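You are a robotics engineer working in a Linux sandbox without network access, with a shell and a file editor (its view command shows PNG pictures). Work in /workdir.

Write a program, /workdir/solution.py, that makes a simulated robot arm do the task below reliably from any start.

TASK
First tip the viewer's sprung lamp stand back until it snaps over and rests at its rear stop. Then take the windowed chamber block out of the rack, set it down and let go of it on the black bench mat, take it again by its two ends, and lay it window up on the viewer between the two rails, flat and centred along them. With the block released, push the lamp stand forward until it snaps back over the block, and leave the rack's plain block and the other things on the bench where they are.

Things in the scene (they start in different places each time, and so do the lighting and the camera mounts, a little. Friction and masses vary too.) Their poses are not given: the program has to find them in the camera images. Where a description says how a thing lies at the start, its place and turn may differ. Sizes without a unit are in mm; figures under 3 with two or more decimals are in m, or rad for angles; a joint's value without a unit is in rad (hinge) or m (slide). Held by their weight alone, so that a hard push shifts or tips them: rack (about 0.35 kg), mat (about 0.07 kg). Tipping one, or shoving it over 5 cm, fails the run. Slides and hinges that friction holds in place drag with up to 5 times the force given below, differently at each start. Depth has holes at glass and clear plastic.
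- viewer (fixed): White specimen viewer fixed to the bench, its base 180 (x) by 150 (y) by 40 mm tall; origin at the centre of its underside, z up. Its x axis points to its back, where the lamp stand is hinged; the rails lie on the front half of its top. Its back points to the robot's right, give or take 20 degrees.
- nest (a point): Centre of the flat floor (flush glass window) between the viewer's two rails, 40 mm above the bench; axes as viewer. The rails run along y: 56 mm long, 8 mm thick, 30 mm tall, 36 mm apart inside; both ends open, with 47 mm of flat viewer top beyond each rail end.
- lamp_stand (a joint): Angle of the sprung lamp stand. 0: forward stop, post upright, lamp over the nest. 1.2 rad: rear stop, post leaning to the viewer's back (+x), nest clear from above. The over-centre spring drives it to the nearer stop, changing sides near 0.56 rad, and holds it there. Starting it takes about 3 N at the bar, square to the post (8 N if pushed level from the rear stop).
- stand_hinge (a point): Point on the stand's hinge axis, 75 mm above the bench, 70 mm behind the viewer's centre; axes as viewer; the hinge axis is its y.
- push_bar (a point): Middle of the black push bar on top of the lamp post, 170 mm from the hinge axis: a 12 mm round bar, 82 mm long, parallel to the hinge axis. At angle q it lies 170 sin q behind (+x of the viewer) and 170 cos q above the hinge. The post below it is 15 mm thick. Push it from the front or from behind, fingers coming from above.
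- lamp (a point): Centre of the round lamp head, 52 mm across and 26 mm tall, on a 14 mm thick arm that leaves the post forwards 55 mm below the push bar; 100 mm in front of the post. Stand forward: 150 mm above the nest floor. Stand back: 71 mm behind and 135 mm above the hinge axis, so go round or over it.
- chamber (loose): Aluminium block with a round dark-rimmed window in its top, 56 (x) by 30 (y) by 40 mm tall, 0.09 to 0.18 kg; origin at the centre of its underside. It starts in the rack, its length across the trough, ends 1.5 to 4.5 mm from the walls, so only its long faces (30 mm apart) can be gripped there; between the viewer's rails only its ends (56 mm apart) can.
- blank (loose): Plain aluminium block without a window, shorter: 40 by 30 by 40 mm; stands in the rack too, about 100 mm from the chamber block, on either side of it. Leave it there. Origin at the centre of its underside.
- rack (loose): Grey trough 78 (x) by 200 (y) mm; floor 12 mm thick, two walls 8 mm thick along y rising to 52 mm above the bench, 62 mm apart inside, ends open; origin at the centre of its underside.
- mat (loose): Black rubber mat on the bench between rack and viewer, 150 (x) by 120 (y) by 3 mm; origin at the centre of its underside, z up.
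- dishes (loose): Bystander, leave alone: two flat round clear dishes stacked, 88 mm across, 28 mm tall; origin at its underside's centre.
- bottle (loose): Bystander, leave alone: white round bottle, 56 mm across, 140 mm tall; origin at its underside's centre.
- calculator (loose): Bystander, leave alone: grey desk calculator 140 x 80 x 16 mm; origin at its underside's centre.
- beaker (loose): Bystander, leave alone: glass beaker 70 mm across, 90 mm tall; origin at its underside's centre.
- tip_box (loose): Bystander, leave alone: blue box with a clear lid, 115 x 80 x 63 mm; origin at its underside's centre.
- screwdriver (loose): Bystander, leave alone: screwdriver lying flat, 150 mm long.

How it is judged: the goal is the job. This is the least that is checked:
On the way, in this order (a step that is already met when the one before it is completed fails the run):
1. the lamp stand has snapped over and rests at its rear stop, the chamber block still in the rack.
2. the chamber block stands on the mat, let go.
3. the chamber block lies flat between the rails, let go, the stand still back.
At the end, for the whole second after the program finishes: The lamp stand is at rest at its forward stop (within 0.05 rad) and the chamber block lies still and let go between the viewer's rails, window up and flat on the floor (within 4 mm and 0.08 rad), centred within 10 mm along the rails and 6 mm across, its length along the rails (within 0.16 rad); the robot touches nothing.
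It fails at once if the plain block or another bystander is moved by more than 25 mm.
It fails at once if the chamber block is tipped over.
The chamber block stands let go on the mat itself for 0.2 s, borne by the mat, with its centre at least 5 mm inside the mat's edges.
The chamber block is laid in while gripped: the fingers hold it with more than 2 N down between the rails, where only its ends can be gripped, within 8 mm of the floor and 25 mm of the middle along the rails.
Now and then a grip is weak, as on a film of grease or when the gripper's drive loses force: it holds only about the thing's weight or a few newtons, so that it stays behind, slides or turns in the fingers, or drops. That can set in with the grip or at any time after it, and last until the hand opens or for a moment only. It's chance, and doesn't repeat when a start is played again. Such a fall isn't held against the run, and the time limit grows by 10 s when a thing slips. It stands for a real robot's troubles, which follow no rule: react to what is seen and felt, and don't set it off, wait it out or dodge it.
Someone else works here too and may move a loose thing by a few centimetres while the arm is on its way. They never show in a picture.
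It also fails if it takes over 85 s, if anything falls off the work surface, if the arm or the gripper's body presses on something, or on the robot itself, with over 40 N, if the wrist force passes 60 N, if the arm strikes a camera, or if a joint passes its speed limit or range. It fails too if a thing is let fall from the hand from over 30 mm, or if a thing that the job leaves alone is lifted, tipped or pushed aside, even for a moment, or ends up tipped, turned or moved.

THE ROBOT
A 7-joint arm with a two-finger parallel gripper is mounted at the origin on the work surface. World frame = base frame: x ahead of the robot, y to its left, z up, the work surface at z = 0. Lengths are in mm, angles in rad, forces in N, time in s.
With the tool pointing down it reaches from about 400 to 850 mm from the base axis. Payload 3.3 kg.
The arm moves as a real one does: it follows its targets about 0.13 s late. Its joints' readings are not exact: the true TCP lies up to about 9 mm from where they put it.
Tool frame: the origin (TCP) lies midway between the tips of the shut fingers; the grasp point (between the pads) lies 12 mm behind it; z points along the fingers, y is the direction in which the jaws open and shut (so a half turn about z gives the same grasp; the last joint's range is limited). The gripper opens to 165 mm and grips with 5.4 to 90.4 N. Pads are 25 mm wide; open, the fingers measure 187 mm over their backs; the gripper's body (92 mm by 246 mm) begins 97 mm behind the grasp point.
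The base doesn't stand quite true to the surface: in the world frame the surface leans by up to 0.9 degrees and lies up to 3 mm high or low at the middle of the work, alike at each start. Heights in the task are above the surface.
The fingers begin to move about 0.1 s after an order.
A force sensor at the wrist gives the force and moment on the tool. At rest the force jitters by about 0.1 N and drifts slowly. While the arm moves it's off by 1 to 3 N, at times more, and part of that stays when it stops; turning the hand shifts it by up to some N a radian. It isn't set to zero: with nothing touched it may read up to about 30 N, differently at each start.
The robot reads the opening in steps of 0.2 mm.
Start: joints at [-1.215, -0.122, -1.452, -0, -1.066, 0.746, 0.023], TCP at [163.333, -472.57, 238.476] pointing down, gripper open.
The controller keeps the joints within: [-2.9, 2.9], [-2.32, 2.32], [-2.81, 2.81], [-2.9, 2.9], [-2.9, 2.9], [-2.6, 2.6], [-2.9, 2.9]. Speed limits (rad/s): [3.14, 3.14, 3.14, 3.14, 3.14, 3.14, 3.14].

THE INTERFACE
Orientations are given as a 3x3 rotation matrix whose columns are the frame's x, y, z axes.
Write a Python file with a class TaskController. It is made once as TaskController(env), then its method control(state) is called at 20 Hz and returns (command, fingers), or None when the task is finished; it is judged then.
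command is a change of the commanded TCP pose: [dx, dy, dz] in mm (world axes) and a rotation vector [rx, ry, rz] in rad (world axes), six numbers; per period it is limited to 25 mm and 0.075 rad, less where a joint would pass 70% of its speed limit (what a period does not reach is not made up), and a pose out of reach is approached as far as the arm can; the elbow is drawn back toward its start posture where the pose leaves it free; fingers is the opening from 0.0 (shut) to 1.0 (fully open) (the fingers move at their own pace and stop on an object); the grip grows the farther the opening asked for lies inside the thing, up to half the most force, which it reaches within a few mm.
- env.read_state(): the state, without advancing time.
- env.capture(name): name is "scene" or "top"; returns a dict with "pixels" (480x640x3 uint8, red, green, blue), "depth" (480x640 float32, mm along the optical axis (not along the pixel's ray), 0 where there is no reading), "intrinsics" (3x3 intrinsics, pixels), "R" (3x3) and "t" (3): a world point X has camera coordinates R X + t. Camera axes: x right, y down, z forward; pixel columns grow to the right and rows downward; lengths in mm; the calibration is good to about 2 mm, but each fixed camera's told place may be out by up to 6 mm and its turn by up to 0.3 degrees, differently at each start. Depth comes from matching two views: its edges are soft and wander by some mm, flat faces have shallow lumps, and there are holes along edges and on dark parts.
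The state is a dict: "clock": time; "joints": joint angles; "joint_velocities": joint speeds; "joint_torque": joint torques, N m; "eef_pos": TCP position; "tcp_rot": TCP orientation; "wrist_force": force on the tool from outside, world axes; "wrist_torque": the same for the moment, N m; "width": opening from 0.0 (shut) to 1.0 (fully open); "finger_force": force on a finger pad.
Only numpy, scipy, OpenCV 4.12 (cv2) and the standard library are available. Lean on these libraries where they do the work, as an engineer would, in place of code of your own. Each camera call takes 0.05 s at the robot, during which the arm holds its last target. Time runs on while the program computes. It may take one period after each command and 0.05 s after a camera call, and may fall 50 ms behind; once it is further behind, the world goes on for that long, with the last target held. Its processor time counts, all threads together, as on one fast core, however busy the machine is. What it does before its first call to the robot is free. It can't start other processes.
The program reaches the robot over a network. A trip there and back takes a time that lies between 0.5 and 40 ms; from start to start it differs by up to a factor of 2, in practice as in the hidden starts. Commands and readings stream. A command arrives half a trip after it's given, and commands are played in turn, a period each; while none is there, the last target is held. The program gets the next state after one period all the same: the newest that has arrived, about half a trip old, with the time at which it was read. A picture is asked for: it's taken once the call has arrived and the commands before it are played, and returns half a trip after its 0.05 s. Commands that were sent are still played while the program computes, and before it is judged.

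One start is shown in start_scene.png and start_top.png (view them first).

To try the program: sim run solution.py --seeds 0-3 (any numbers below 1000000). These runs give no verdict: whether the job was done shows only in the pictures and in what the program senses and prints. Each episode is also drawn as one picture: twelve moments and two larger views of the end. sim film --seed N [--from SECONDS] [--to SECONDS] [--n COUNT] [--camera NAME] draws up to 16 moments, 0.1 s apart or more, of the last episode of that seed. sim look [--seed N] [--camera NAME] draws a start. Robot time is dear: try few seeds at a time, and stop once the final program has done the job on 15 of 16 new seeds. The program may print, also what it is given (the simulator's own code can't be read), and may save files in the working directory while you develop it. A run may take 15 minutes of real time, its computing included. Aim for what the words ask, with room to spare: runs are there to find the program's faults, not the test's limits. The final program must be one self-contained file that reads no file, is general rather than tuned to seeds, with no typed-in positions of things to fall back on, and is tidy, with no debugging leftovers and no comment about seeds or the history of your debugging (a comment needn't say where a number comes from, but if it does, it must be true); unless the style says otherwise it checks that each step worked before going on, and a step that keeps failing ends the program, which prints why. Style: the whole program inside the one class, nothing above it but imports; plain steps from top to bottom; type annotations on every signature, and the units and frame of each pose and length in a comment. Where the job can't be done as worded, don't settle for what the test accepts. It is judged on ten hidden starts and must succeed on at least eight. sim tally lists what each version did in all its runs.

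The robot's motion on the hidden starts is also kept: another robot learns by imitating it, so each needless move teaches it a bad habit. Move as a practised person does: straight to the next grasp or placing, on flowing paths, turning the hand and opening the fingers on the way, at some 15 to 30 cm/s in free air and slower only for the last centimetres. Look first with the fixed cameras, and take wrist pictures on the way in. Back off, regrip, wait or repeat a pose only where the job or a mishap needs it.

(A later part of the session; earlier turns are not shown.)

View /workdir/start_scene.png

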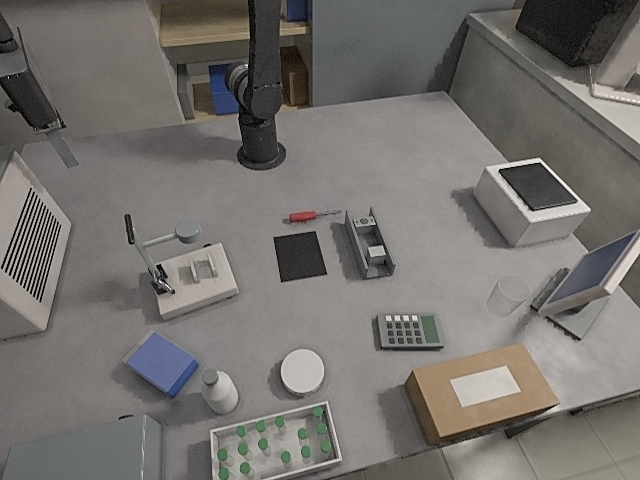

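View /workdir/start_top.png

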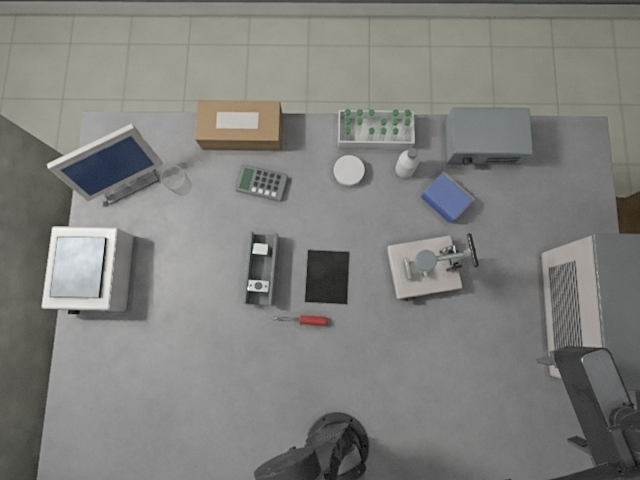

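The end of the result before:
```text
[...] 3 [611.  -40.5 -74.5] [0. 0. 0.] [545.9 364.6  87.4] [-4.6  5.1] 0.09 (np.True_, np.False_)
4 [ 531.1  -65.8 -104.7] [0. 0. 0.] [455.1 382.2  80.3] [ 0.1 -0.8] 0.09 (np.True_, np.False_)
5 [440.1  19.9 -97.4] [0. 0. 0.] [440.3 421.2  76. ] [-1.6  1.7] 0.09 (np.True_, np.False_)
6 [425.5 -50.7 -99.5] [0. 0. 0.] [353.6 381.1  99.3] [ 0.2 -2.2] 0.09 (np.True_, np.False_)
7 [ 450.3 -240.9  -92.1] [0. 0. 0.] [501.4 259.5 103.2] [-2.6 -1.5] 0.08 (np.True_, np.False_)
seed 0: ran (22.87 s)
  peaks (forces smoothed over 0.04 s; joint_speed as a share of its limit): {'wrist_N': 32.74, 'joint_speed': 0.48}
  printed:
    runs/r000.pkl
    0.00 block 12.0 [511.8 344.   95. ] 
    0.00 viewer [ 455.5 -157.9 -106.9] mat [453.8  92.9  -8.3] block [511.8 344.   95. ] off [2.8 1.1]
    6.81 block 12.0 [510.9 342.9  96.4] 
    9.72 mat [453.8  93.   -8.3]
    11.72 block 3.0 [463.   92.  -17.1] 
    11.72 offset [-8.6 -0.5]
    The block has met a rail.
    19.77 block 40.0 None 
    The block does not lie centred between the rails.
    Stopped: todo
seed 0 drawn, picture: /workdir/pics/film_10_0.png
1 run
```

View /workdir/pics/film_10_0.png

```bash
cd /workdir; cat > dev/L.py <<'E'
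import pickle,numpy as np,sys,cv2
np.set_printoptions(precision=1,suppress=True,linewidth=220)
def load(k):
    log,caps=[],[]
    with open('runs/r%03d.pkl'%k,'rb') as f:
        while True:
            try: a,b,info=pickle.load(f)
            except EOFError: break
            log+=a;caps+=b
    return log,caps,info
if __name__=="__main__":
    log,caps,info=load(int(sys.argv[1]));t0,t1=map(float,sys.argv[2:4]);step=int(sys.argv[4]) if len(sys.argv)>4 else 1
    v=info['viewer'];T=np.array([[np.cos(v[2]),-np.sin(v[2])],[np.sin(v[2]),np.cos(v[2])]])
    f=lambda p:np.r_[(p[:2]-info['offset']-v[:2])@T,p[2],np.degrees(p[3])]
    z=None
    for l in [l for l in log if t0<=l['st']['clock']<=t1][::step]:
        st=l['st'];F=np.r_[st['wrist_force'],st['wrist_torque']]
        if z is None: z=F
        F=F-z
        print('%.2f'%st['clock'],f(l['cmd']),f(l['hand']),np.r_[F[:2]@T,F[2]],(np.r_[F[3:5]@T,F[5]]*1000).round(),'w%.1f f%.0f'%(st['width']*165,st['finger_force']),' '.join(l['where'][-2:]))
E
python3 dev/L.py 0 0 22.8 | awk '($1>2&&$1<4.6)||($1>7.4&&$1<8.5)||($1>10&&$1<11.2)||($1>13&&$1<17.6)'
```

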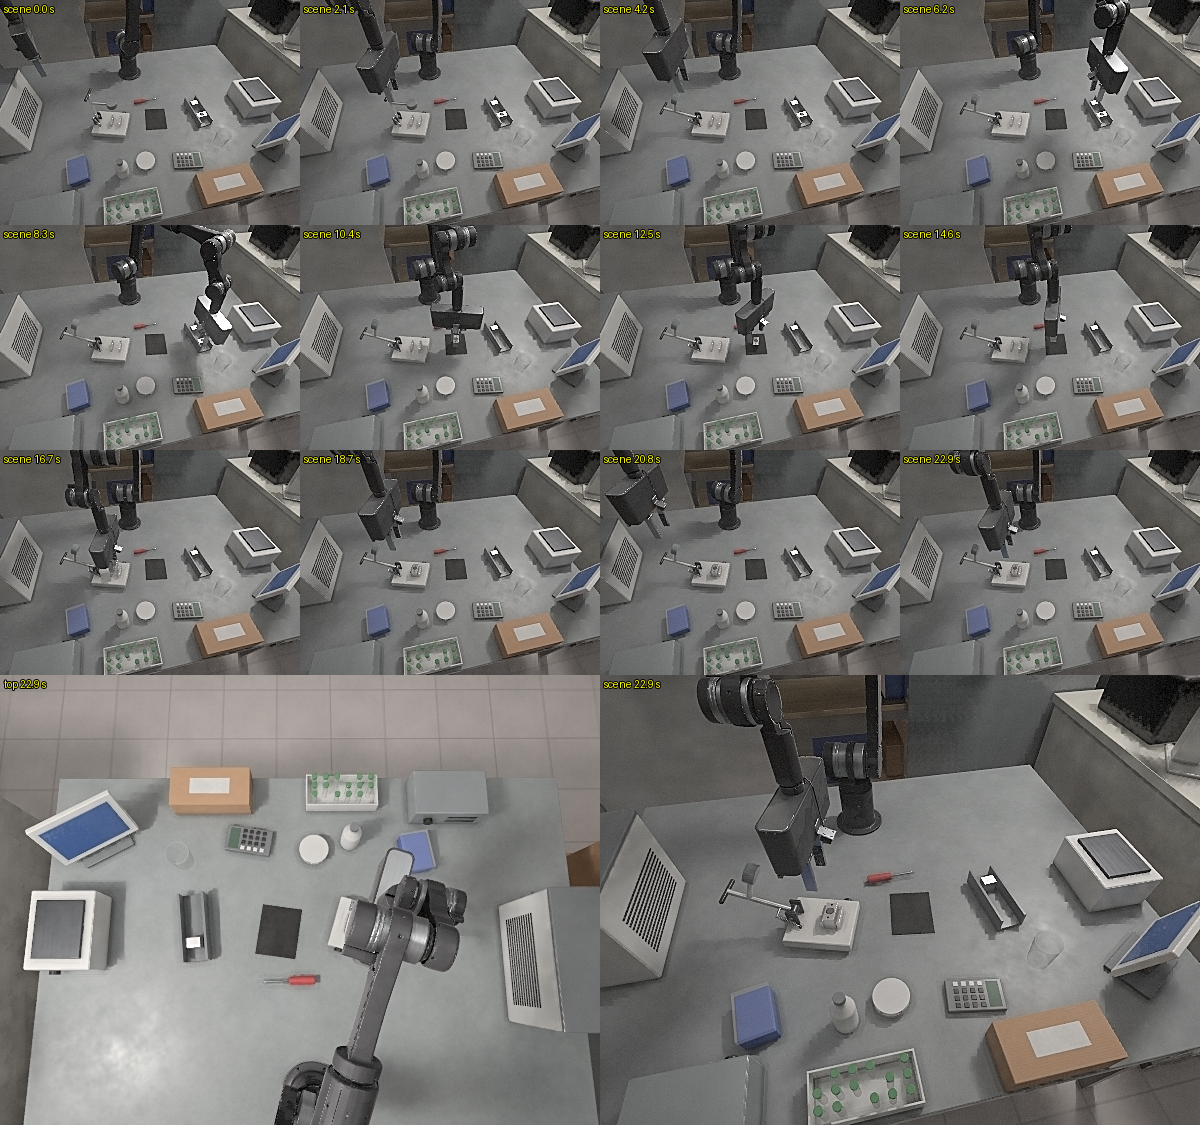

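```text
2.01 [ 35.1  10.3 232.4 -16.7] [ 36.4   4.8 260.4 -14.8] [-1.   1.7 -0.4] [ 57.  48. -10.] w66.0 f0 _tip_stand_back:107 _follow:428
2.06 [ 38.4  10.4 229.4 -16.9] [ 34.7   7.6 252.1 -15.5] [-1.   2.1 -0.7] [120.  26.   8.] w66.0 f0 _tip_stand_back:107 _follow:428
2.11 [ 42.1  10.4 228.5 -16.9] [ 34.7   8.8 244.9 -16.1] [-0.1  1.2 -1. ] [ 52. -73. -11.] w66.0 f0 _tip_stand_back:107 _follow:428
2.16 [ 45.8  10.4 227.8 -16.9] [ 35.8   9.4 239.2 -16.4] [-1.   1.  -1.6] [ 51.   9. -13.] w66.0 f0 _tip_stand_back:107 _follow:428
2.21 [ 49.6  10.4 227.2 -16.9] [ 38.4   9.5 235.3 -16.7] [-0.4  0.4 -1.2] [ 39. -26. -18.] w66.0 f0 _tip_stand_back:107 _follow:428
2.26 [ 53.4  10.4 226.7 -16.9] [ 41.9   9.2 233.  -16.9] [-0.3  1.2 -0.5] [ 41. -60. -12.] w66.0 f0 _tip_stand_back:107 _follow:428
2.31 [ 57.2  10.4 226.4 -16.9] [ 45.8   8.9 231.7 -17. ] [-0.4  0.4 -0.1] [-21. -68.  -7.] w66.0 f0 _tip_stand_back:107 _follow:428
2.36 [ 61.9  10.4 225.9 -16.9] [ 49.5   9.2 231.  -17. ] [-3.4  0.2  1.8] [-187.  630. -114.] w66.0 f1 _tip_stand_back:108 _follow:428
2.41 [ 67.6  10.4 225.2 -16.9] [ 53.4   9.4 230.5 -17.1] [-2.9  0.5  2.3] [-218.  565. -110.] w66.0 f1 _tip_stand_back:108 _follow:428
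2.46 [ 74.1  10.4 224.1 -16.9] [ 57.6   9.6 229.9 -17. ] [-3.1  0.5  2.1] [-190.  583. -106.] w66.0 f1 _tip_stand_back:108 _follow:428
2.51 [ 81.5  10.4 222.6 -16.9] [ 62.4   9.8 229.1 -17. ] [-2.5  0.4  2. ] [-135.  539.  -93.] w66.0 f1 _tip_stand_back:108 _follow:428
2.56 [ 89.7  10.4 220.5 -16.9] [ 67.8  10.  228.1 -17. ] [-2.9  0.8  2.5] [-97. 513. -95.] w66.0 f1 _tip_stand_back:108 _follow:428
2.61 [ 98.6  10.4 217.8 -16.9] [ 74.1  10.1 226.8 -17. ] [-2.5  0.8  1.8] [-91. 462. -84.] w66.0 f1 _tip_stand_back:108 _follow:428
2.66 [107.5  10.4 214.7 -16.9] [ 81.3  10.2 225.3 -17. ] [-2.5  0.7  1.7] [-100.  430.  -74.] w66.0 f1 _tip_stand_back:108 _follow:428
2.71 [116.1  10.4 211.1 -16.9] [ 89.2  10.4 223.6 -17.1] [-2.4  0.4  1. ] [-122.  348.  -73.] w66.0 f1 _tip_stand_back:108 _follow:428
2.76 [124.5  10.4 207.  -16.9] [ 97.7  10.5 221.4 -17.1] [-2.6  0.7  0.7] [-167.  308.  -64.] w66.0 f1 _tip_stand_back:108 _follow:428
2.81 [132.7  10.4 202.4 -16.9] [106.6  10.6 218.7 -17.1] [-1.2  0.5  0.9] [-161.  226.  -57.] w66.0 f1 _tip_stand_back:108 _follow:428
2.86 [140.7  10.4 197.5 -16.9] [115.4  10.6 215.4 -17.1] [-0.6  0.4  1.2] [-136.  156.  -45.] w66.0 f1 _tip_stand_back:108 _follow:428
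2.91 [148.3  10.4 192.  -16.9] [124.1  10.7 211.6 -17.1] [-0.3  1.   0.6] [-90. 100. -35.] w66.0 f0 _tip_stand_back:108 _follow:428
2.96 [155.6  10.4 186.2 -16.9] [132.6  10.7 207.2 -17.1] [-0.3  0.4  0.9] [-77.  37. -34.] w66.0 f0 _tip_stand_back:108 _follow:428
3.01 [162.6  10.4 180.  -16.9] [140.8  10.8 202.4 -17.1] [0.9 0.1 0.5] [-60.  -8. -18.] w66.0 f0 _tip_stand_back:108 _follow:428
3.06 [169.3  10.4 173.4 -16.9] [148.7  10.8 197.1 -17.1] [-0.1  1.2  0.7] [  2. -40. -13.] w66.0 f0 _tip_stand_back:108 _follow:428
3.11 [175.   10.4 169.7 -16.9] [156.3  10.9 191.4 -17.1] [-0.5  1.5  0.1] [ 48. -83. -14.] w66.0 f0 _tip_stand_back:109 _follow:428
3.16 [179.9  10.4 169.  -16.9] [163.7  10.8 185.3 -17.2] [ 0.4  1.  -0.6] [ 54. -97.  -1.] w66.0 f0 _tip_stand_back:109 _follow:428
3.21 [184.   10.4 171.4 -16.9] [170.6  10.2 179.5 -17.2] [ 0.8  1.2 -1.2] [ 38. -91.  -6.] w66.0 f0 _tip_stand_back:109 _follow:428
3.26 [187.3  10.4 176.8 -16.9] [177.2   9.3 175.2 -17.3] [ 2.2  0.5 -1.8] [ -45. -296.  -15.] w66.0 f0 _tip_stand_back:109 _follow:428
3.31 [190.   10.4 185.4 -16.9] [182.1   9.  172.9 -17.3] [ 0.7  1.7 -1.6] [  66. -107.  -11.] w66.0 f0 _tip_stand_back:109 _follow:428
3.36 [191.3  10.4 197.4 -16.8] [186.1   8.4 172.8 -17.3] [ 1.2  1.  -3.2] [  36. -138.   -8.] w66.0 f0 _glide:435 _follow:428
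3.41 [191.1  10.2 209.2 -16.7] [189.3   8.1 176.5 -17.2] [ 0.6 -0.5 -3. ] [-81. -80.  -3.] w66.0 f0 _glide:435 _follow:428
3.46 [189.1   9.8 220.6 -16.5] [192.2   9.2 184.1 -17.2] [ 0.5  1.  -1.8] [  36. -121.  -14.] w66.0 f0 _glide:435 _follow:428
3.51 [185.    9.1 231.1 -16.3] [194.2  10.3 194.2 -17.1] [ 0.7  1.4 -1.6] [  35. -140.   -5.] w66.0 f0 _glide:435 _follow:428
3.56 [178.6   8.3 240.7 -16. ] [194.9  11.5 205.3 -17. ] [ 1.6  1.8 -0. ] [  50. -149.  -11.] w66.0 f0 _glide:435 _follow:428
3.61 [169.9   7.1 249.1 -15.6] [194.4  12.  215.8 -16.9] [ 2.1  1.5 -1.1] [  79. -271.  -11.] w66.0 f0 _glide:435 _follow:428
3.66 [159.6   5.8 256.2 -15.3] [191.3  11.5 226.  -16.7] [ 2.1  0.8 -0.3] [  30. -216.   -4.] w66.0 f0 _glide:435 _follow:428
3.71 [148.3   4.3 261.9 -14.9] [185.8  10.5 235.8 -16.5] [2.6 1.5 0.2] [  61. -222.   -7.] w66.0 f0 _glide:435 _follow:428
3.76 [136.5   2.7 266.7 -14.6] [178.    9.1 244.8 -16.2] [1.6 1.5 1. ] [  41. -195.  -13.] w66.0 f0 _glide:435 _follow:428
3.81 [124.4   1.1 270.7 -14.2] [168.3   7.6 252.9 -15.8] [1.1 1.4 0.3] [  26. -145.  -11.] w66.0 f0 _glide:435 _follow:428
3.86 [112.   -0.5 274.  -13.9] [157.6   6.1 259.6 -15.4] [0.8 1.3 0.5] [  37. -132.   -8.] w66.0 f0 _glide:435 _follow:428
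3.91 [ 99.5  -2.1 276.8 -13.5] [146.    4.4 265.2 -15.1] [0.4 1.6 0.1] [  49. -105.  -10.] w66.0 f0 _glide:435 _follow:428
3.96 [ 86.9  -3.8 279.2 -13.2] [133.8   2.4 270.1 -14.7] [ 0.1  0.8 -0.5] [ 40. -90. -17.] w66.0 f0 _glide:435 _follow:428
4.01 [ 74.3  -5.5 281.3 -12.8] [121.5   1.  274.9 -14.3] [-0.1  0.8  0.3] [ 31. -85.  -3.] w66.0 f0 _glide:435 _follow:428
4.06 [ 61.6  -7.1 283.  -12.5] [109.3   0.1 278.8 -14. ] [0.6 1.3 1.3] [ 52. -83. -10.] w66.0 f0 _glide:435 _follow:428
4.11 [ 48.8  -8.8 284.4 -12.1] [ 96.7  -1.4 281.8 -13.6] [0.4 1.5 0.6] [ 31. -82.  -6.] w66.0 f0 _glide:435 _follow:428
4.16 [ 36.  -10.5 285.5 -11.8] [ 84.   -3.  284.2 -13.2] [ 1.6  1.5 -0.2] [ 21. -75.  -4.] w66.0 f0 _glide:435 _follow:428
4.21 [ 23.2 -12.2 286.4 -11.4] [ 71.2  -4.7 286.1 -12.9] [0.3 1.7 0.3] [ 24. -76.   1.] w66.0 f0 _glide:435 _follow:428
4.26 [ 10.4 -13.9 287.1 -11. ] [ 58.3  -6.3 287.7 -12.5] [0.9 1.3 0.5] [ 30. -88.  -2.] w66.0 f0 _glide:435 _follow:428
4.31 [ -2.4 -15.6 287.6 -10.7] [ 45.4  -8.  289.  -12.1] [ 0.2  0.9 -0.3] [ 18. -75.  -0.] w66.0 f0 _glide:435 _follow:428
4.36 [-15.2 -17.3 287.9 -10.3] [ 32.5  -9.7 290.1 -11.8] [ 0.4  0.8 -0.5] [ 19. -82.  -8.] w66.0 f0 _glide:435 _follow:428
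4.41 [-28.  -18.9 288.  -10. ] [ 19.5 -11.4 290.9 -11.4] [-0.3  0.1  0.1] [ 14. -74.  -4.] w66.0 f0 _glide:435 _follow:428
4.46 [-40.9 -20.6 288.   -9.6] [  6.4 -13.2 291.5 -11. ] [-0.3  1.4 -0.4] [ 14. -64.  -8.] w66.0 f0 _glide:435 _follow:428
4.51 [-53.7 -22.3 287.7  -9.3] [ -6.7 -15.  291.8 -10.6] [ 0.2  1.1 -0.3] [  8. -88.  -8.] w66.0 f0 _glide:435 _follow:428
4.56 [-66.5 -24.  287.3  -8.9] [-19.8 -17.  292.1 -10.2] [-0.7  1.1 -0.6] [ 16. -74.  -3.] w66.0 f0 _glide:435 _follow:428
7.42 [-501.5  -81.3   33.8    5. ] [-498.4  -81.2   47.8    4.8] [ 0.1 -0.   0.1] [  6. -76.   1.] w67.9 f0 _take:149 _follow:428
7.47 [-501.5  -81.3   31.5    5. ] [-498.5  -81.2   44.3    4.8] [-0.3  0.3 -0.1] [ 24. -52.  -4.] w67.9 f0 _take:149 _follow:428
7.52 [-501.5  -81.3   29.7    5. ] [-498.5  -81.2   40.9    4.8] [-0.2  0.5 -0.2] [ 15. -59.  -9.] w67.9 f0 _take:149 _follow:428
7.57 [-501.5  -81.3   28.6    5. ] [-498.4  -81.3   37.9    4.8] [-0.3  0.4 -0.5] [ 17. -67. -11.] w67.9 f0 _take:149 _follow:428
7.62 [-501.5  -81.3   28.     5. ] [-498.4  -81.3   35.3    4.8] [-0.1  0.4 -0.5] [ 18. -55.  -2.] w67.9 f0 _take:149 _follow:428
7.67 [-501.5  -81.3   28.     5. ] [-498.3  -81.4   33.4    4.8] [-0.2  0.2 -0.7] [ 22. -54. -11.] w67.9 f0 _take:149 _follow:428
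7.72 [-501.5  -81.3   28.     5. ] [-498.4  -81.4   32.     4.8] [-0.3  0.5 -0.5] [ 22. -71. -22.] w67.9 f0 _take:149 _follow:428
7.77 [-501.5  -81.3   28.     5. ] [-498.4  -81.3   31.2    4.8] [-0.2  0.4 -0.4] [ 18. -57.  -4.] w67.9 f0 _take:155 _wait:409
7.82 [-501.5  -81.3   28.     5. ] [-498.5  -81.3   30.9    4.8] [-0.3  0.5 -0.2] [ 13. -67.  -8.] w67.9 f0 _take:155 _wait:409
7.87 [-501.5  -81.3   28.     5. ] [-498.6  -81.2   30.8    4.8] [-0.2  0.5  0. ] [ 18. -62.   1.] w67.9 f0 _take:155 _wait:409
7.92 [-501.5  -81.3   28.     5. ] [-498.6  -81.1   30.8    4.8] [-0.4  0.5  0.1] [ 12. -61.   5.] w62.2 f0 _take:155 _wait:409
7.97 [-501.5  -81.3   28.     5. ] [-498.6  -81.1   30.8    4.8] [-0.1  0.5 -0.1] [ 15. -61.  -3.] w51.6 f0 _take:155 _wait:409
8.02 [-501.5  -81.3   28.     5. ] [-498.6  -81.6   30.8    4.6] [ 1.2 -4.4  1.6] [-950. -147.    3.] w39.3 f1 _take:155 _wait:409
8.07 [-501.5  -81.3   28.     5. ] [-498.9  -81.5   30.7    4.6] [-1.   0.1 -3. ] [-166.   98.  -13.] w29.8 f45 _take:156 _wait:409
8.12 [-501.5  -81.3   28.     5. ] [-499.   -81.4   30.7    4.6] [-0.6  0.1 -0.2] [-41.  24. -16.] w29.8 f45 _take:156 _wait:409
8.17 [-501.5  -81.3   29.     5. ] [-499.   -81.4   30.7    4.7] [-0.5  0.  -0.1] [-67.   3. -24.] w29.8 f45 _set_on_mat:171 _follow:428
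8.22 [-501.5  -81.3   31.1    5. ] [-499.   -81.4   30.6    4.7] [-0.4  0.  -0. ] [-69.  -4. -12.] w29.8 f45 _set_on_mat:171 _follow:428
8.27 [-501.5  -81.3   34.3    5. ] [-499.   -81.4   30.6    4.7] [-0.6 -0.1 -0.1] [-99.  -1. -14.] w29.8 f45 _set_on_mat:171 _follow:428
8.32 [-501.5  -81.3   38.5    5. ] [-498.9  -81.4   30.7    4.7] [-0.7  0.  -0.1] [-68.  53. -14.] w29.8 f45 _set_on_mat:171 _follow:428
8.37 [-501.5  -81.3   43.7    5. ] [-498.9  -81.4   30.8    4.8] [-0.4  0.2 -2.6] [-61.  51.   0.] w29.8 f45 _set_on_mat:171 _follow:428
8.42 [-501.5  -81.3   50.     5. ] [-498.8  -81.6   32.1    5. ] [-1.3  0.  -3.6] [-69. 264.  81.] w29.8 f45 _set_on_mat:171 _follow:428
8.47 [-501.5  -81.3   56.3    5. ] [-498.2  -82.    35.6    5. ] [-0.6 -0.2 -3.5] [-102.  182.   13.] w29.8 f45 _set_on_mat:171 _follow:428
10.02 [-244.3  -64.    45.    73.1] [-245.2  -64.    68.3   70.3] [ 0.5 -2.2 -2.2] [-208.  -29.   59.] w29.8 f45 _lower:310 _follow:428
10.07 [-244.3  -64.    42.2   73.1] [-240.9  -63.2   62.5   71.2] [ 2.9 -0.3 -3.1] [ -63. -252.   53.] w29.8 f45 _lower:310 _follow:428
10.12 [-244.3  -64.    39.6   73.1] [-239.5  -63.2   58.    72. ] [ 3.4 -0.  -2.1] [ -87. -300.   90.] w29.8 f45 _lower:310 _follow:428
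10.17 [-244.3  -64.    37.3   73.1] [-240.2  -63.1   53.9   72.4] [ 0.4 -1.9 -1.8] [-179.    4.   61.] w29.8 f45 _lower:310 _follow:428
10.22 [-244.3  -64.    35.3   73.1] [-240.7  -62.9   50.3   72.7] [ 0.8 -1.7 -1.5] [-173.    0.   65.] w29.8 f45 _lower:310 _follow:428
10.27 [-244.3  -64.    33.6   73.1] [-241.   -62.9   47.    72.8] [ 1.1 -1.6 -1.7] [-164.   -9.   65.] w29.8 f45 _lower:310 _follow:428
10.32 [-244.3  -64.    31.9   73.1] [-241.2  -63.1   43.9   72.9] [ 1.1 -1.3 -1.4] [-182.  -12.   59.] w29.8 f45 _lower:310 _follow:428
10.37 [-244.3  -64.    30.1   73.1] [-241.2  -63.3   41.2   72.9] [ 1.1 -1.4 -1.6] [-178.    1.   60.] w29.8 f45 _lower:310 _follow:428
10.42 [-244.3  -64.    28.4   73.1] [-241.3  -63.5   38.8   72.9] [ 0.7 -1.5 -1.2] [-188.    2.   58.] w29.8 f45 _lower:310 _follow:428
10.47 [-244.3  -64.    26.7   73.1] [-241.3  -63.6   36.5   72.9] [ 0.3 -1.1 -1.4] [-171.   -1.   62.] w29.8 f45 _lower:310 _follow:428
10.52 [-244.3  -64.    24.9   73.1] [-241.3  -63.6   34.4   72.9] [ 0.9 -1.4 -1.3] [-183.    2.   60.] w29.8 f45 _lower:310 _follow:428
10.57 [-244.3  -64.    23.2   73.1] [-241.3  -63.7   32.4   72.9] [ 1.1 -1.3 -1.2] [-168.   -2.   64.] w29.8 f45 _lower:310 _follow:428
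10.62 [-244.3  -64.    21.5   73.1] [-241.3  -63.7   30.5   72.9] [ 1.  -1.2 -1.2] [-175.    1.   52.] w29.8 f45 _lower:310 _follow:428
10.67 [-244.3  -64.    19.7   73.1] [-241.3  -63.8   28.6   72.9] [ 0.9 -0.9 -0.8] [-168.   -4.   53.] w29.8 f45 _lower:310 _follow:428
10.72 [-244.3  -64.    18.    73.1] [-241.3  -63.8   26.8   72.9] [ 1.  -1.4 -0.6] [-169.   -6.   55.] w29.8 f45 _lower:310 _follow:428
10.77 [-244.3  -64.    16.6   73.1] [-241.3  -63.8   25.    72.9] [ 1.  -1.7 -1.1] [-176.   -3.   61.] w29.8 f45 _lower:310 _follow:428
10.82 [-241.3  -63.8   23.2   73.1] [-241.3  -63.8   23.2   72.9] [ 2.3 -2.2  9.7] [ 174. -168.   53.] w29.8 f45 _let_go:315 _wait:409
10.87 [-241.3  -63.8   23.2   73.1] [-241.2  -63.5   23.    72.9] [ 1.4 -3.5 13.9] [-1098.   -15.    93.] w29.8 f45 _let_go:315 _wait:409
10.92 [-241.3  -63.8   23.2   73.1] [-241.3  -63.6   23.1   73. ] [ 1.4 -3.2  6.7] [-918.  -87.   73.] w29.8 f45 _let_go:315 _wait:409
10.97 [-241.3  -63.8   24.4   73.1] [-241.3  -63.3   23.5   73. ] [-0.2 -1.3 -0.4] [-165.   88.   63.] w35.5 f0 _set_on_mat:188 _follow:428
11.02 [-241.3  -63.8   26.7   73.1] [-240.5  -63.1   23.9   73. ] [ 0.8 -0.9 -0.1] [-125.   22.   63.] w46.1 f0 _set_on_mat:188 _follow:428
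11.07 [-241.3  -63.8   30.1   73.1] [-239.5  -63.4   24.3   73. ] [ 0.8 -1.1 -0.5] [-139.    1.   57.] w58.5 f0 _set_on_mat:188 _follow:428
11.12 [-241.3  -63.8   34.7   73.1] [-238.3  -64.2   24.8   72.9] [ 1.2 -1.4 -1. ] [-138.   16.   69.] w71.2 f0 _set_on_mat:188 _follow:428
11.17 [-241.3  -63.8   40.4   73.1] [-237.2  -65.1   26.2   72.8] [ 1.  -2.3 -1.6] [-198.  -25.   63.] w84.0 f0 _set_on_mat:188 _follow:428
13.02 [-241.3  -65.3   38.   163.1] [-239.1  -63.8   56.6  162.1] [ 3.8 -0.3  0.1] [-291. -211.  136.] w94.0 f0 _take:149 _follow:428
13.07 [-241.3  -65.3   34.5  163.1] [-239.2  -63.7   53.1  162.6] [ 2.7 -0.4  0.4] [-263. -205.  131.] w94.0 f0 _take:149 _follow:428
13.12 [-241.3  -65.3   31.1  163.1] [-239.2  -63.9   49.1  162.8] [ 3.  -1.1  0.3] [-276. -193.  124.] w94.0 f0 _take:149 _follow:428
13.17 [-241.3  -65.3   27.6  163.1] [-239.   -64.2   45.   162.9] [ 3.3 -1.1  0.3] [-282. -204.  125.] w94.0 f0 _take:149 _follow:428
13.22 [-241.3  -65.3   24.8  163.1] [-238.8  -64.5   40.9  163. ] [ 3.4 -0.8  0.1] [-277. -202.  136.] w94.0 f0 _take:149 _follow:428
13.27 [-241.3  -65.3   22.5  163.1] [-238.7  -64.7   36.8  163. ] [ 3.1 -1.1 -0.4] [-273. -208.  124.] w94.0 f0 _take:149 _follow:428
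13.32 [-241.3  -65.3   20.7  163.1] [-238.6  -65.    33.   163. ] [ 3.5 -0.7 -0.2] [-282. -208.  126.] w94.0 f0 _take:149 _follow:428
13.37 [-241.3  -65.3   19.6  163.1] [-238.4  -65.2   29.7  163. ] [ 3.1 -0.8 -0.6] [-275. -205.  135.] w94.0 f0 _take:149 _follow:428
13.42 [-241.3  -65.3   19.   163.1] [-238.3  -65.3   26.9  163. ] [ 2.8 -0.9 -0.4] [-287. -197.  130.] w94.0 f0 _take:149 _follow:428
13.47 [-241.3  -65.3   19.   163.1] [-238.3  -65.4   24.7  163. ] [ 3.2 -1.2 -0.4] [-283. -210.  122.] w94.0 f0 _take:149 _follow:428
13.52 [-241.3  -65.3   19.   163.1] [-238.2  -65.4   23.2  162.9] [ 2.9 -1.1 -0.3] [-268. -198.  124.] w94.0 f0 _take:149 _follow:428
13.57 [-241.3  -65.3   19.   163.1] [-238.3  -65.4   22.4  162.9] [ 3.2 -1.  -0.4] [-280. -205.  127.] w94.0 f0 _take:155 _wait:409
13.62 [-241.3  -65.3   19.   163.1] [-238.3  -65.3   21.9  162.9] [ 3.2 -0.7 -0.3] [-266. -209.  119.] w94.0 f0 _take:155 _wait:409
13.67 [-241.3  -65.3   19.   163.1] [-238.3  -65.2   21.8  162.9] [ 3.3 -0.6 -0.2] [-274. -200.  125.] w94.0 f0 _take:155 _wait:409
13.72 [-241.3  -65.3   19.   163.1] [-238.4  -65.1   21.8  162.9] [ 3.4 -0.7 -0.1] [-250. -207.  128.] w88.3 f0 _take:155 _wait:409
13.77 [-241.3  -65.3   19.   163.1] [-238.4  -65.1   21.8  162.9] [ 3.3 -0.7  0. ] [-263. -205.  123.] w77.6 f0 _take:155 _wait:409
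13.82 [-241.3  -65.3   19.   163.1] [-238.4  -65.1   21.7  162.9] [ 3.4 -0.5 -0.1] [-270. -201.  122.] w65.3 f0 _take:155 _wait:409
13.87 [-241.3  -65.3   19.   163.1] [-238.7  -64.3   21.8  162.9] [ 2.7 -0.2  1.6] [-371.  -92.  138.] w55.6 f45 _take:156 _wait:409
13.92 [-241.3  -65.3   19.   163.1] [-238.7  -64.4   21.8  162.9] [ 3.  -0.7  0.9] [-247. -144.  135.] w55.6 f45 _take:156 _wait:409
13.97 [-241.3  -65.3   20.2  163.1] [-238.7  -64.4   21.8  162.9] [ 3.  -0.7  1. ] [-248. -163.  122.] w55.6 f45 _lay_in_nest:226 _follow:428
14.02 [-241.3  -65.3   22.7  163.1] [-238.7  -64.4   21.8  162.9] [ 3.  -0.6  1.1] [-249. -161.  137.] w55.6 f45 _lay_in_nest:226 _follow:428
14.07 [-241.3  -65.3   26.5  163.1] [-238.7  -64.4   21.8  162.9] [ 2.9 -0.6  0.9] [-228. -157.  130.] w55.6 f45 _lay_in_nest:226 _follow:428
14.12 [-241.3  -65.3   31.4  163.1] [-238.7  -64.4   21.8  162.9] [ 3.  -0.4  0.3] [-247. -164.  126.] w55.6 f45 _lay_in_nest:226 _follow:428
14.17 [-241.3  -65.3   37.7  163.1] [-238.2  -65.3   22.4  162.9] [ 2.8 -0.5 -2.3] [-229. -185.  139.] w55.6 f45 _lay_in_nest:226 _follow:428
14.22 [-241.3  -65.3   45.1  163.1] [-237.   -67.5   25.   162.9] [ 3.1 -0.3 -3. ] [-233. -186.  123.] w55.6 f45 _lay_in_nest:226 _follow:428
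14.27 [-240.9  -65.2   53.4  163.1] [-236.4  -68.6   29.3  162.9] [ 4.2 -1.6 -3.2] [-370. -262.  130.] w55.6 f45 _glide:435 _follow:428
14.32 [-239.4  -64.7   62.3  163.1] [-236.9  -67.9   35.4  162.9] [ 3.3 -1.  -2.3] [-273. -214.  138.] w55.6 f45 _glide:435 _follow:428
14.37 [-236.4  -63.8   71.4  163.1] [-237.4  -67.    42.9  162.9] [ 3.2 -0.8 -2.2] [-248. -186.  124.] w55.6 f45 _glide:435 _follow:428
14.42 [-231.6  -62.4   80.5  163.1] [-237.7  -66.4   51.4  163. ] [ 3.  -0.4 -2.1] [-244. -187.  127.] w55.6 f45 _glide:435 _follow:428
14.47 [-225.   -60.4   89.2  163.1] [-237.7  -66.    60.4  163.1] [-0.3 -2.  -1.1] [-440.  169.  134.] w55.6 f45 _glide:435 _follow:428
14.52 [-216.5  -57.8   97.5  163.1] [-235.1  -64.7   69.7  163.2] [ 1.7 -0.9 -1.2] [-293. -110.  128.] w55.6 f45 _glide:435 _follow:428
14.57 [-206.5  -54.7  104.4  163.1] [-231.   -63.1   78.9  163.1] [ 2.2 -0.9 -1. ] [-305.  -75.  132.] w55.6 f45 _glide:435 _follow:428
14.62 [-195.6  -51.4  110.1  163.1] [-225.   -60.9   87.9  163.1] [ 2.2 -1.3 -1.2] [-324.  -82.  123.] w55.6 f45 _glide:435 _follow:428
14.67 [-184.2  -47.9  114.7  163.1] [-217.3  -58.2   96.3  163.1] [ 2.1 -1.2 -0.5] [-323.  -73.  137.] w55.6 f45 _glide:435 _follow:428
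14.72 [-172.4  -44.3  118.5  163.1] [-208.1  -55.2  103.7  163.1] [ 2.7 -0.9 -0.6] [-299. -112.  132.] w55.6 f45 _glide:435 _follow:428
14.77 [-160.5  -40.6  121.7  163.1] [-197.8  -51.9  110.1  163.1] [ 2.1 -1.   0.3] [-287. -132.  134.] w55.6 f45 _glide:435 _follow:428
14.82 [-148.4  -37.   124.2  163.1] [-186.8  -48.5  115.3  163.1] [ 2.6 -1.3 -0.4] [-301. -168.  123.] w55.6 f45 _glide:435 _follow:428
14.87 [-136.2  -33.2  126.3  163.1] [-175.2  -45.   119.6  163. ] [ 3.4 -1.1 -1.7] [-286. -186.  127.] w55.6 f45 _glide:435 _follow:428
14.92 [-123.9  -29.5  127.8  163.1] [-163.3  -41.4  123.2  163. ] [ 3.6 -0.8 -1.5] [-280. -187.  127.] w55.6 f45 _glide:435 _follow:428
14.97 [-111.6  -25.7  128.7  163.1] [-151.2  -37.8  126.1  163. ] [ 3.2 -1.2 -0.5] [-283. -189.  126.] w55.6 f45 _glide:435 _follow:428
15.02 [-99.3 -22.  129.2 163.1] [-139.   -34.1  128.5  163. ] [ 3.8 -0.9 -2.3] [-271. -182.  131.] w55.6 f45 _glide:435 _follow:428
15.07 [-87.  -18.2 129.  163.1] [-126.7  -30.3  130.8  163. ] [ 2.8 -1.3 -0.3] [-314. -192.  132.] w55.6 f45 _glide:435 _follow:428
15.12 [-74.7 -14.5 128.1 163.1] [-114.4  -26.5  132.4  163. ] [ 2.7 -0.6 -0.6] [-257. -175.  128.] w55.6 f45 _glide:435 _follow:428
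15.17 [-62.7 -10.8 126.  163.1] [-102.   -23.2  133.2  163. ] [ 2.5 -1.5 -0.7] [-281. -183.  132.] w55.6 f45 _glide:435 _follow:428
15.22 [-51.8  -7.4 122.1 163.1] [-89.6 -20.  133.3 163. ] [ 3.  -0.9 -1.3] [-325. -192.  131.] w55.6 f45 _glide:435 _follow:428
15.27 [-42.9  -4.7 118.  163.1] [-77.4 -16.3 132.6 163. ] [ 3.1 -0.7 -0.8] [-286. -198.  132.] w55.6 f45 _lay_in_nest:238 _follow:428
15.32 [-36.   -2.6 113.6 163.1] [-65.3 -12.8 130.9 162.9] [ 3.3 -1.  -0.8] [-256. -196.  130.] w55.6 f45 _lay_in_nest:238 _follow:428
15.37 [-31.2  -1.2 109.2 163.1] [-53.3  -9.8 128.1 162.8] [ 3.6 -0.2 -1.5] [-264. -207.  133.] w55.6 f45 _lay_in_nest:238 _follow:428
15.42 [-28.4  -0.3 104.9 163.1] [-42.   -6.7 125.  162.6] [ 5.9 -0.9 -0.5] [-309. -434.  123.] w55.6 f45 _lay_in_nest:238 _follow:428
15.47 [-27.4   0.  101.3 163.1] [-34.8  -3.4 122.  162.5] [ 5.3 -0.4 -0.7] [-245. -412.  119.] w55.6 f45 _lay_in_nest:238 _follow:428
15.52 [-27.4   0.   99.1 163.1] [-30.3  -0.7 118.  162.5] [ 3.7 -0.8 -0.9] [-250. -218.  121.] w55.6 f45 _lay_in_nest:238 _follow:428
15.57 [-27.4   0.   96.9 163.1] [-26.6   1.2 113.5 162.6] [ 4.9  0.2 -1.4] [-244. -352.  126.] w55.6 f45 _lay_in_nest:238 _follow:428
15.62 [-27.4   0.   94.8 163.1] [-24.7   1.8 109.3 162.6] [ 4.   0.8 -1.3] [-211. -294.  124.] w55.6 f45 _lay_in_nest:238 _follow:428
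15.67 [-27.4   0.   92.6 163.1] [-24.1   1.1 105.7 162.7] [ 3.5  0.1 -2. ] [-250. -232.  126.] w55.6 f45 _lay_in_nest:238 _follow:428
15.72 [-27.4   0.   90.4 163.1] [-24.   -0.2 102.7 162.8] [ 3.1 -0.2 -1.2] [-245. -198.  124.] w55.6 f45 _lay_in_nest:238 _follow:428
15.77 [-27.4   0.   88.2 163.1] [-24.2  -0.9  99.8 162.8] [ 3.2 -1.1 -1.6] [-350. -199.  130.] w55.6 f45 _lay_in_nest:238 _follow:428
15.82 [-27.4   0.   85.7 163.1] [-24.3  -0.5  97.2 162.9] [ 3.3 -0.7 -1.3] [-276. -192.  119.] w55.6 f45 _lower:309 _follow:428
15.87 [-27.4   0.   82.9 163.1] [-24.4  -0.2  94.8 162.9] [ 2.8 -0.6 -1.3] [-268. -184.  130.] w55.6 f45 _lower:309 _follow:428
15.92 [-27.4   0.   79.9 163.1] [-24.5  -0.1  92.3 162.9] [ 2.9 -0.5 -1.5] [-282. -181.  127.] w55.6 f45 _lower:309 _follow:428
15.97 [-27.4   0.   76.5 163.1] [-24.6  -0.   89.7 162.9] [ 3.  -0.7 -1.3] [-279. -189.  128.] w55.6 f45 _lower:309 _follow:428
16.02 [-24.9  -0.   89.1 163.1] [-24.9  -0.   88.8 162.9] [ 3.9 -6.  25.3] [-1485.  -565.    99.] w55.6 f45 _lay_in_nest:236 _follow:428
16.07 [-24.9  -0.   89.6 163.1] [-25.   -0.   88.7 163. ] [ 3.2 -8.7 36.9] [-2278.  -466.    83.] w55.6 f45 _lay_in_nest:236 _follow:428
16.12 [-24.9  -0.   90.4 163.1] [-24.9   0.   88.9 163. ] [ 3.6 -6.3 17.6] [-1726.  -492.    36.] w55.6 f45 _lay_in_nest:236 _follow:428
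16.17 [-25.1  -0.   91.2 163.1] [-24.7  -0.   89.1 163.1] [ 2.6 -2.5  3.2] [-773.    2.   81.] w55.6 f45 _lay_in_nest:236 _follow:428
16.22 [-25.6  -0.   92.1 163.1] [-24.7   0.   89.3 163.2] [ 2.5 -0.5 -1.7] [-243. -105.  120.] w55.6 f45 _lay_in_nest:236 _follow:428
16.27 [-26.3  -0.   92.9 163.1] [-24.3  -0.3  89.9 163.2] [ 3.7 -0.6 -1.3] [-279. -209.  129.] w55.6 f45 _lay_in_nest:236 _follow:428
16.32 [-27.3  -0.   93.5 163.1] [-24.1  -0.7  90.6 163.2] [ 3.3 -1.  -1.4] [-296. -202.  118.] w55.6 f45 _lay_in_nest:236 _follow:428
16.37 [-28.3  -0.   93.4 163.1] [-24.   -0.9  91.5 163.2] [ 3.7 -0.9 -1.3] [-294. -206.  129.] w55.6 f45 _lay_in_nest:238 _follow:428
16.42 [-29.3  -0.   92.7 163.1] [-24.   -0.8  92.5 163.1] [ 3.7 -0.9 -1.5] [-298. -199.  127.] w55.6 f45 _lay_in_nest:238 _follow:428
16.47 [-30.1  -0.   91.6 163.1] [-24.2  -0.6  93.4 163. ] [ 3.4 -0.8 -1.1] [-277. -206.  127.] w55.6 f45 _lay_in_nest:238 _follow:428
16.52 [-30.6  -0.   90.2 163.1] [-24.5  -0.4  93.9 162.9] [ 3.1 -0.6 -1. ] [-258. -196.  123.] w55.6 f45 _lay_in_nest:238 _follow:428
16.57 [-30.9   0.   88.3 163.1] [-25.   -0.4  93.9 162.8] [ 3.1 -1.  -1.5] [-314. -198.  125.] w55.6 f45 _lay_in_nest:238 _follow:428
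16.62 [-30.9   0.   85.8 163.1] [-25.6  -0.3  94.  162.8] [ 3.4 -1.  -1.3] [-304. -209.  115.] w55.6 f45 _lower:309 _follow:428
16.67 [-30.9   0.   83.  163.1] [-26.3   0.1  93.8 162.8] [ 3.2 -0.7 -0.8] [-265. -195.  122.] w55.6 f45 _lower:309 _follow:428
16.72 [-30.9   0.   79.9 163.1] [-27.    0.7  93.  162.9] [ 2.9 -0.8 -1. ] [-275. -176.  123.] w55.6 f45 _lower:309 _follow:428
16.77 [-30.9   0.   76.5 163.1] [-27.8   0.9  91.3 162.9] [ 3.4 -0.9 -0.8] [-283. -193.  122.] w55.6 f45 _lower:309 _follow:428
16.82 [-30.9   0.   73.2 163.1] [-28.6   1.   88.9 163. ] [ 3.2 -0.6 -0.6] [-280. -205.  129.] w55.6 f45 _lower:310 _follow:428
16.87 [-30.9   0.   70.  163.1] [-29.    0.9  85.7 163.1] [ 3.6 -0.3 -0.8] [-261. -221.  120.] w55.6 f45 _lower:310 _follow:428
16.92 [-30.9   0.   67.2 163.1] [-28.8   0.7  82.2 163.1] [ 3.3 -0.6 -1.4] [-278. -186.  124.] w55.6 f45 _lower:310 _follow:428
16.97 [-30.9   0.   64.8 163.1] [-28.7   0.5  78.6 163. ] [ 3.6 -0.9 -1.3] [-292. -192.  128.] w55.6 f45 _lower:310 _follow:428
17.02 [-30.9   0.   62.8 163.1] [-28.7   0.3  75.1 163. ] [ 3.3 -0.9 -1.2] [-291. -194.  124.] w55.6 f45 _lower:310 _follow:428
17.07 [-30.9   0.   61.2 163.1] [-28.8   0.1  71.9 163. ] [ 3.5 -0.6 -1.5] [-290. -188.  125.] w55.6 f45 _lower:310 _follow:428
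17.12 [-30.9   0.   59.6 163.1] [-28.8   0.   69.2 163. ] [ 3.  -0.8 -1.2] [-289. -178.  132.] w55.6 f45 _lower:310 _follow:428
17.17 [-30.9   0.   58.  163.1] [-28.8  -0.   66.8 163. ] [ 3.1 -0.9 -1.4] [-294. -193.  136.] w55.6 f45 _lower:310 _follow:428
17.22 [-30.9   0.   56.4 163.1] [-28.7  -0.   64.9 163. ] [ 3.3 -0.7 -1.6] [-288. -200.  130.] w55.6 f45 _lower:310 _follow:428
17.27 [-30.9   0.   54.8 163.1] [-28.7   0.1  63.1 163. ] [ 3.4 -0.6 -1.3] [-278. -199.  131.] w55.6 f45 _lower:310 _follow:428
17.32 [-30.9   0.   53.4 163.1] [-28.6   0.1  61.4 163. ] [ 3.3 -0.8 -1.3] [-284. -194.  122.] w55.6 f45 _lower:310 _follow:428
17.37 [-30.9   0.   52.4 163.1] [-28.6   0.1  59.8 163. ] [ 3.4 -0.6 -1.5] [-270. -193.  121.] w55.6 f45 _lower:310 _follow:428
17.42 [-28.4   0.2  59.3 163.1] [-28.4   0.2  59.3 163. ] [ 3.  -3.  12.8] [-1058.   249.   140.] w55.6 f45 _let_go:315 _wait:409
17.47 [-28.4   0.2  59.3 163.1] [-28.4   0.2  59.2 163. ] [ 3.5 -4.  16.8] [-1424.    90.   172.] w55.6 f45 _let_go:315 _wait:409
17.52 [-28.4   0.2  59.3 163.1] [-28.3   0.2  59.2 163. ] [-0.3 -3.6 11.6] [-1241.  1036.   167.] w55.6 f45 _let_go:315 _wait:409
17.57 [-28.4   0.2  60.4 163.1] [-27.3   0.1  59.  163. ] [ 2.8 -1.8 -2.2] [-406. -202.  129.] w61.3 f0 _lay_in_nest:252 _follow:428
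```

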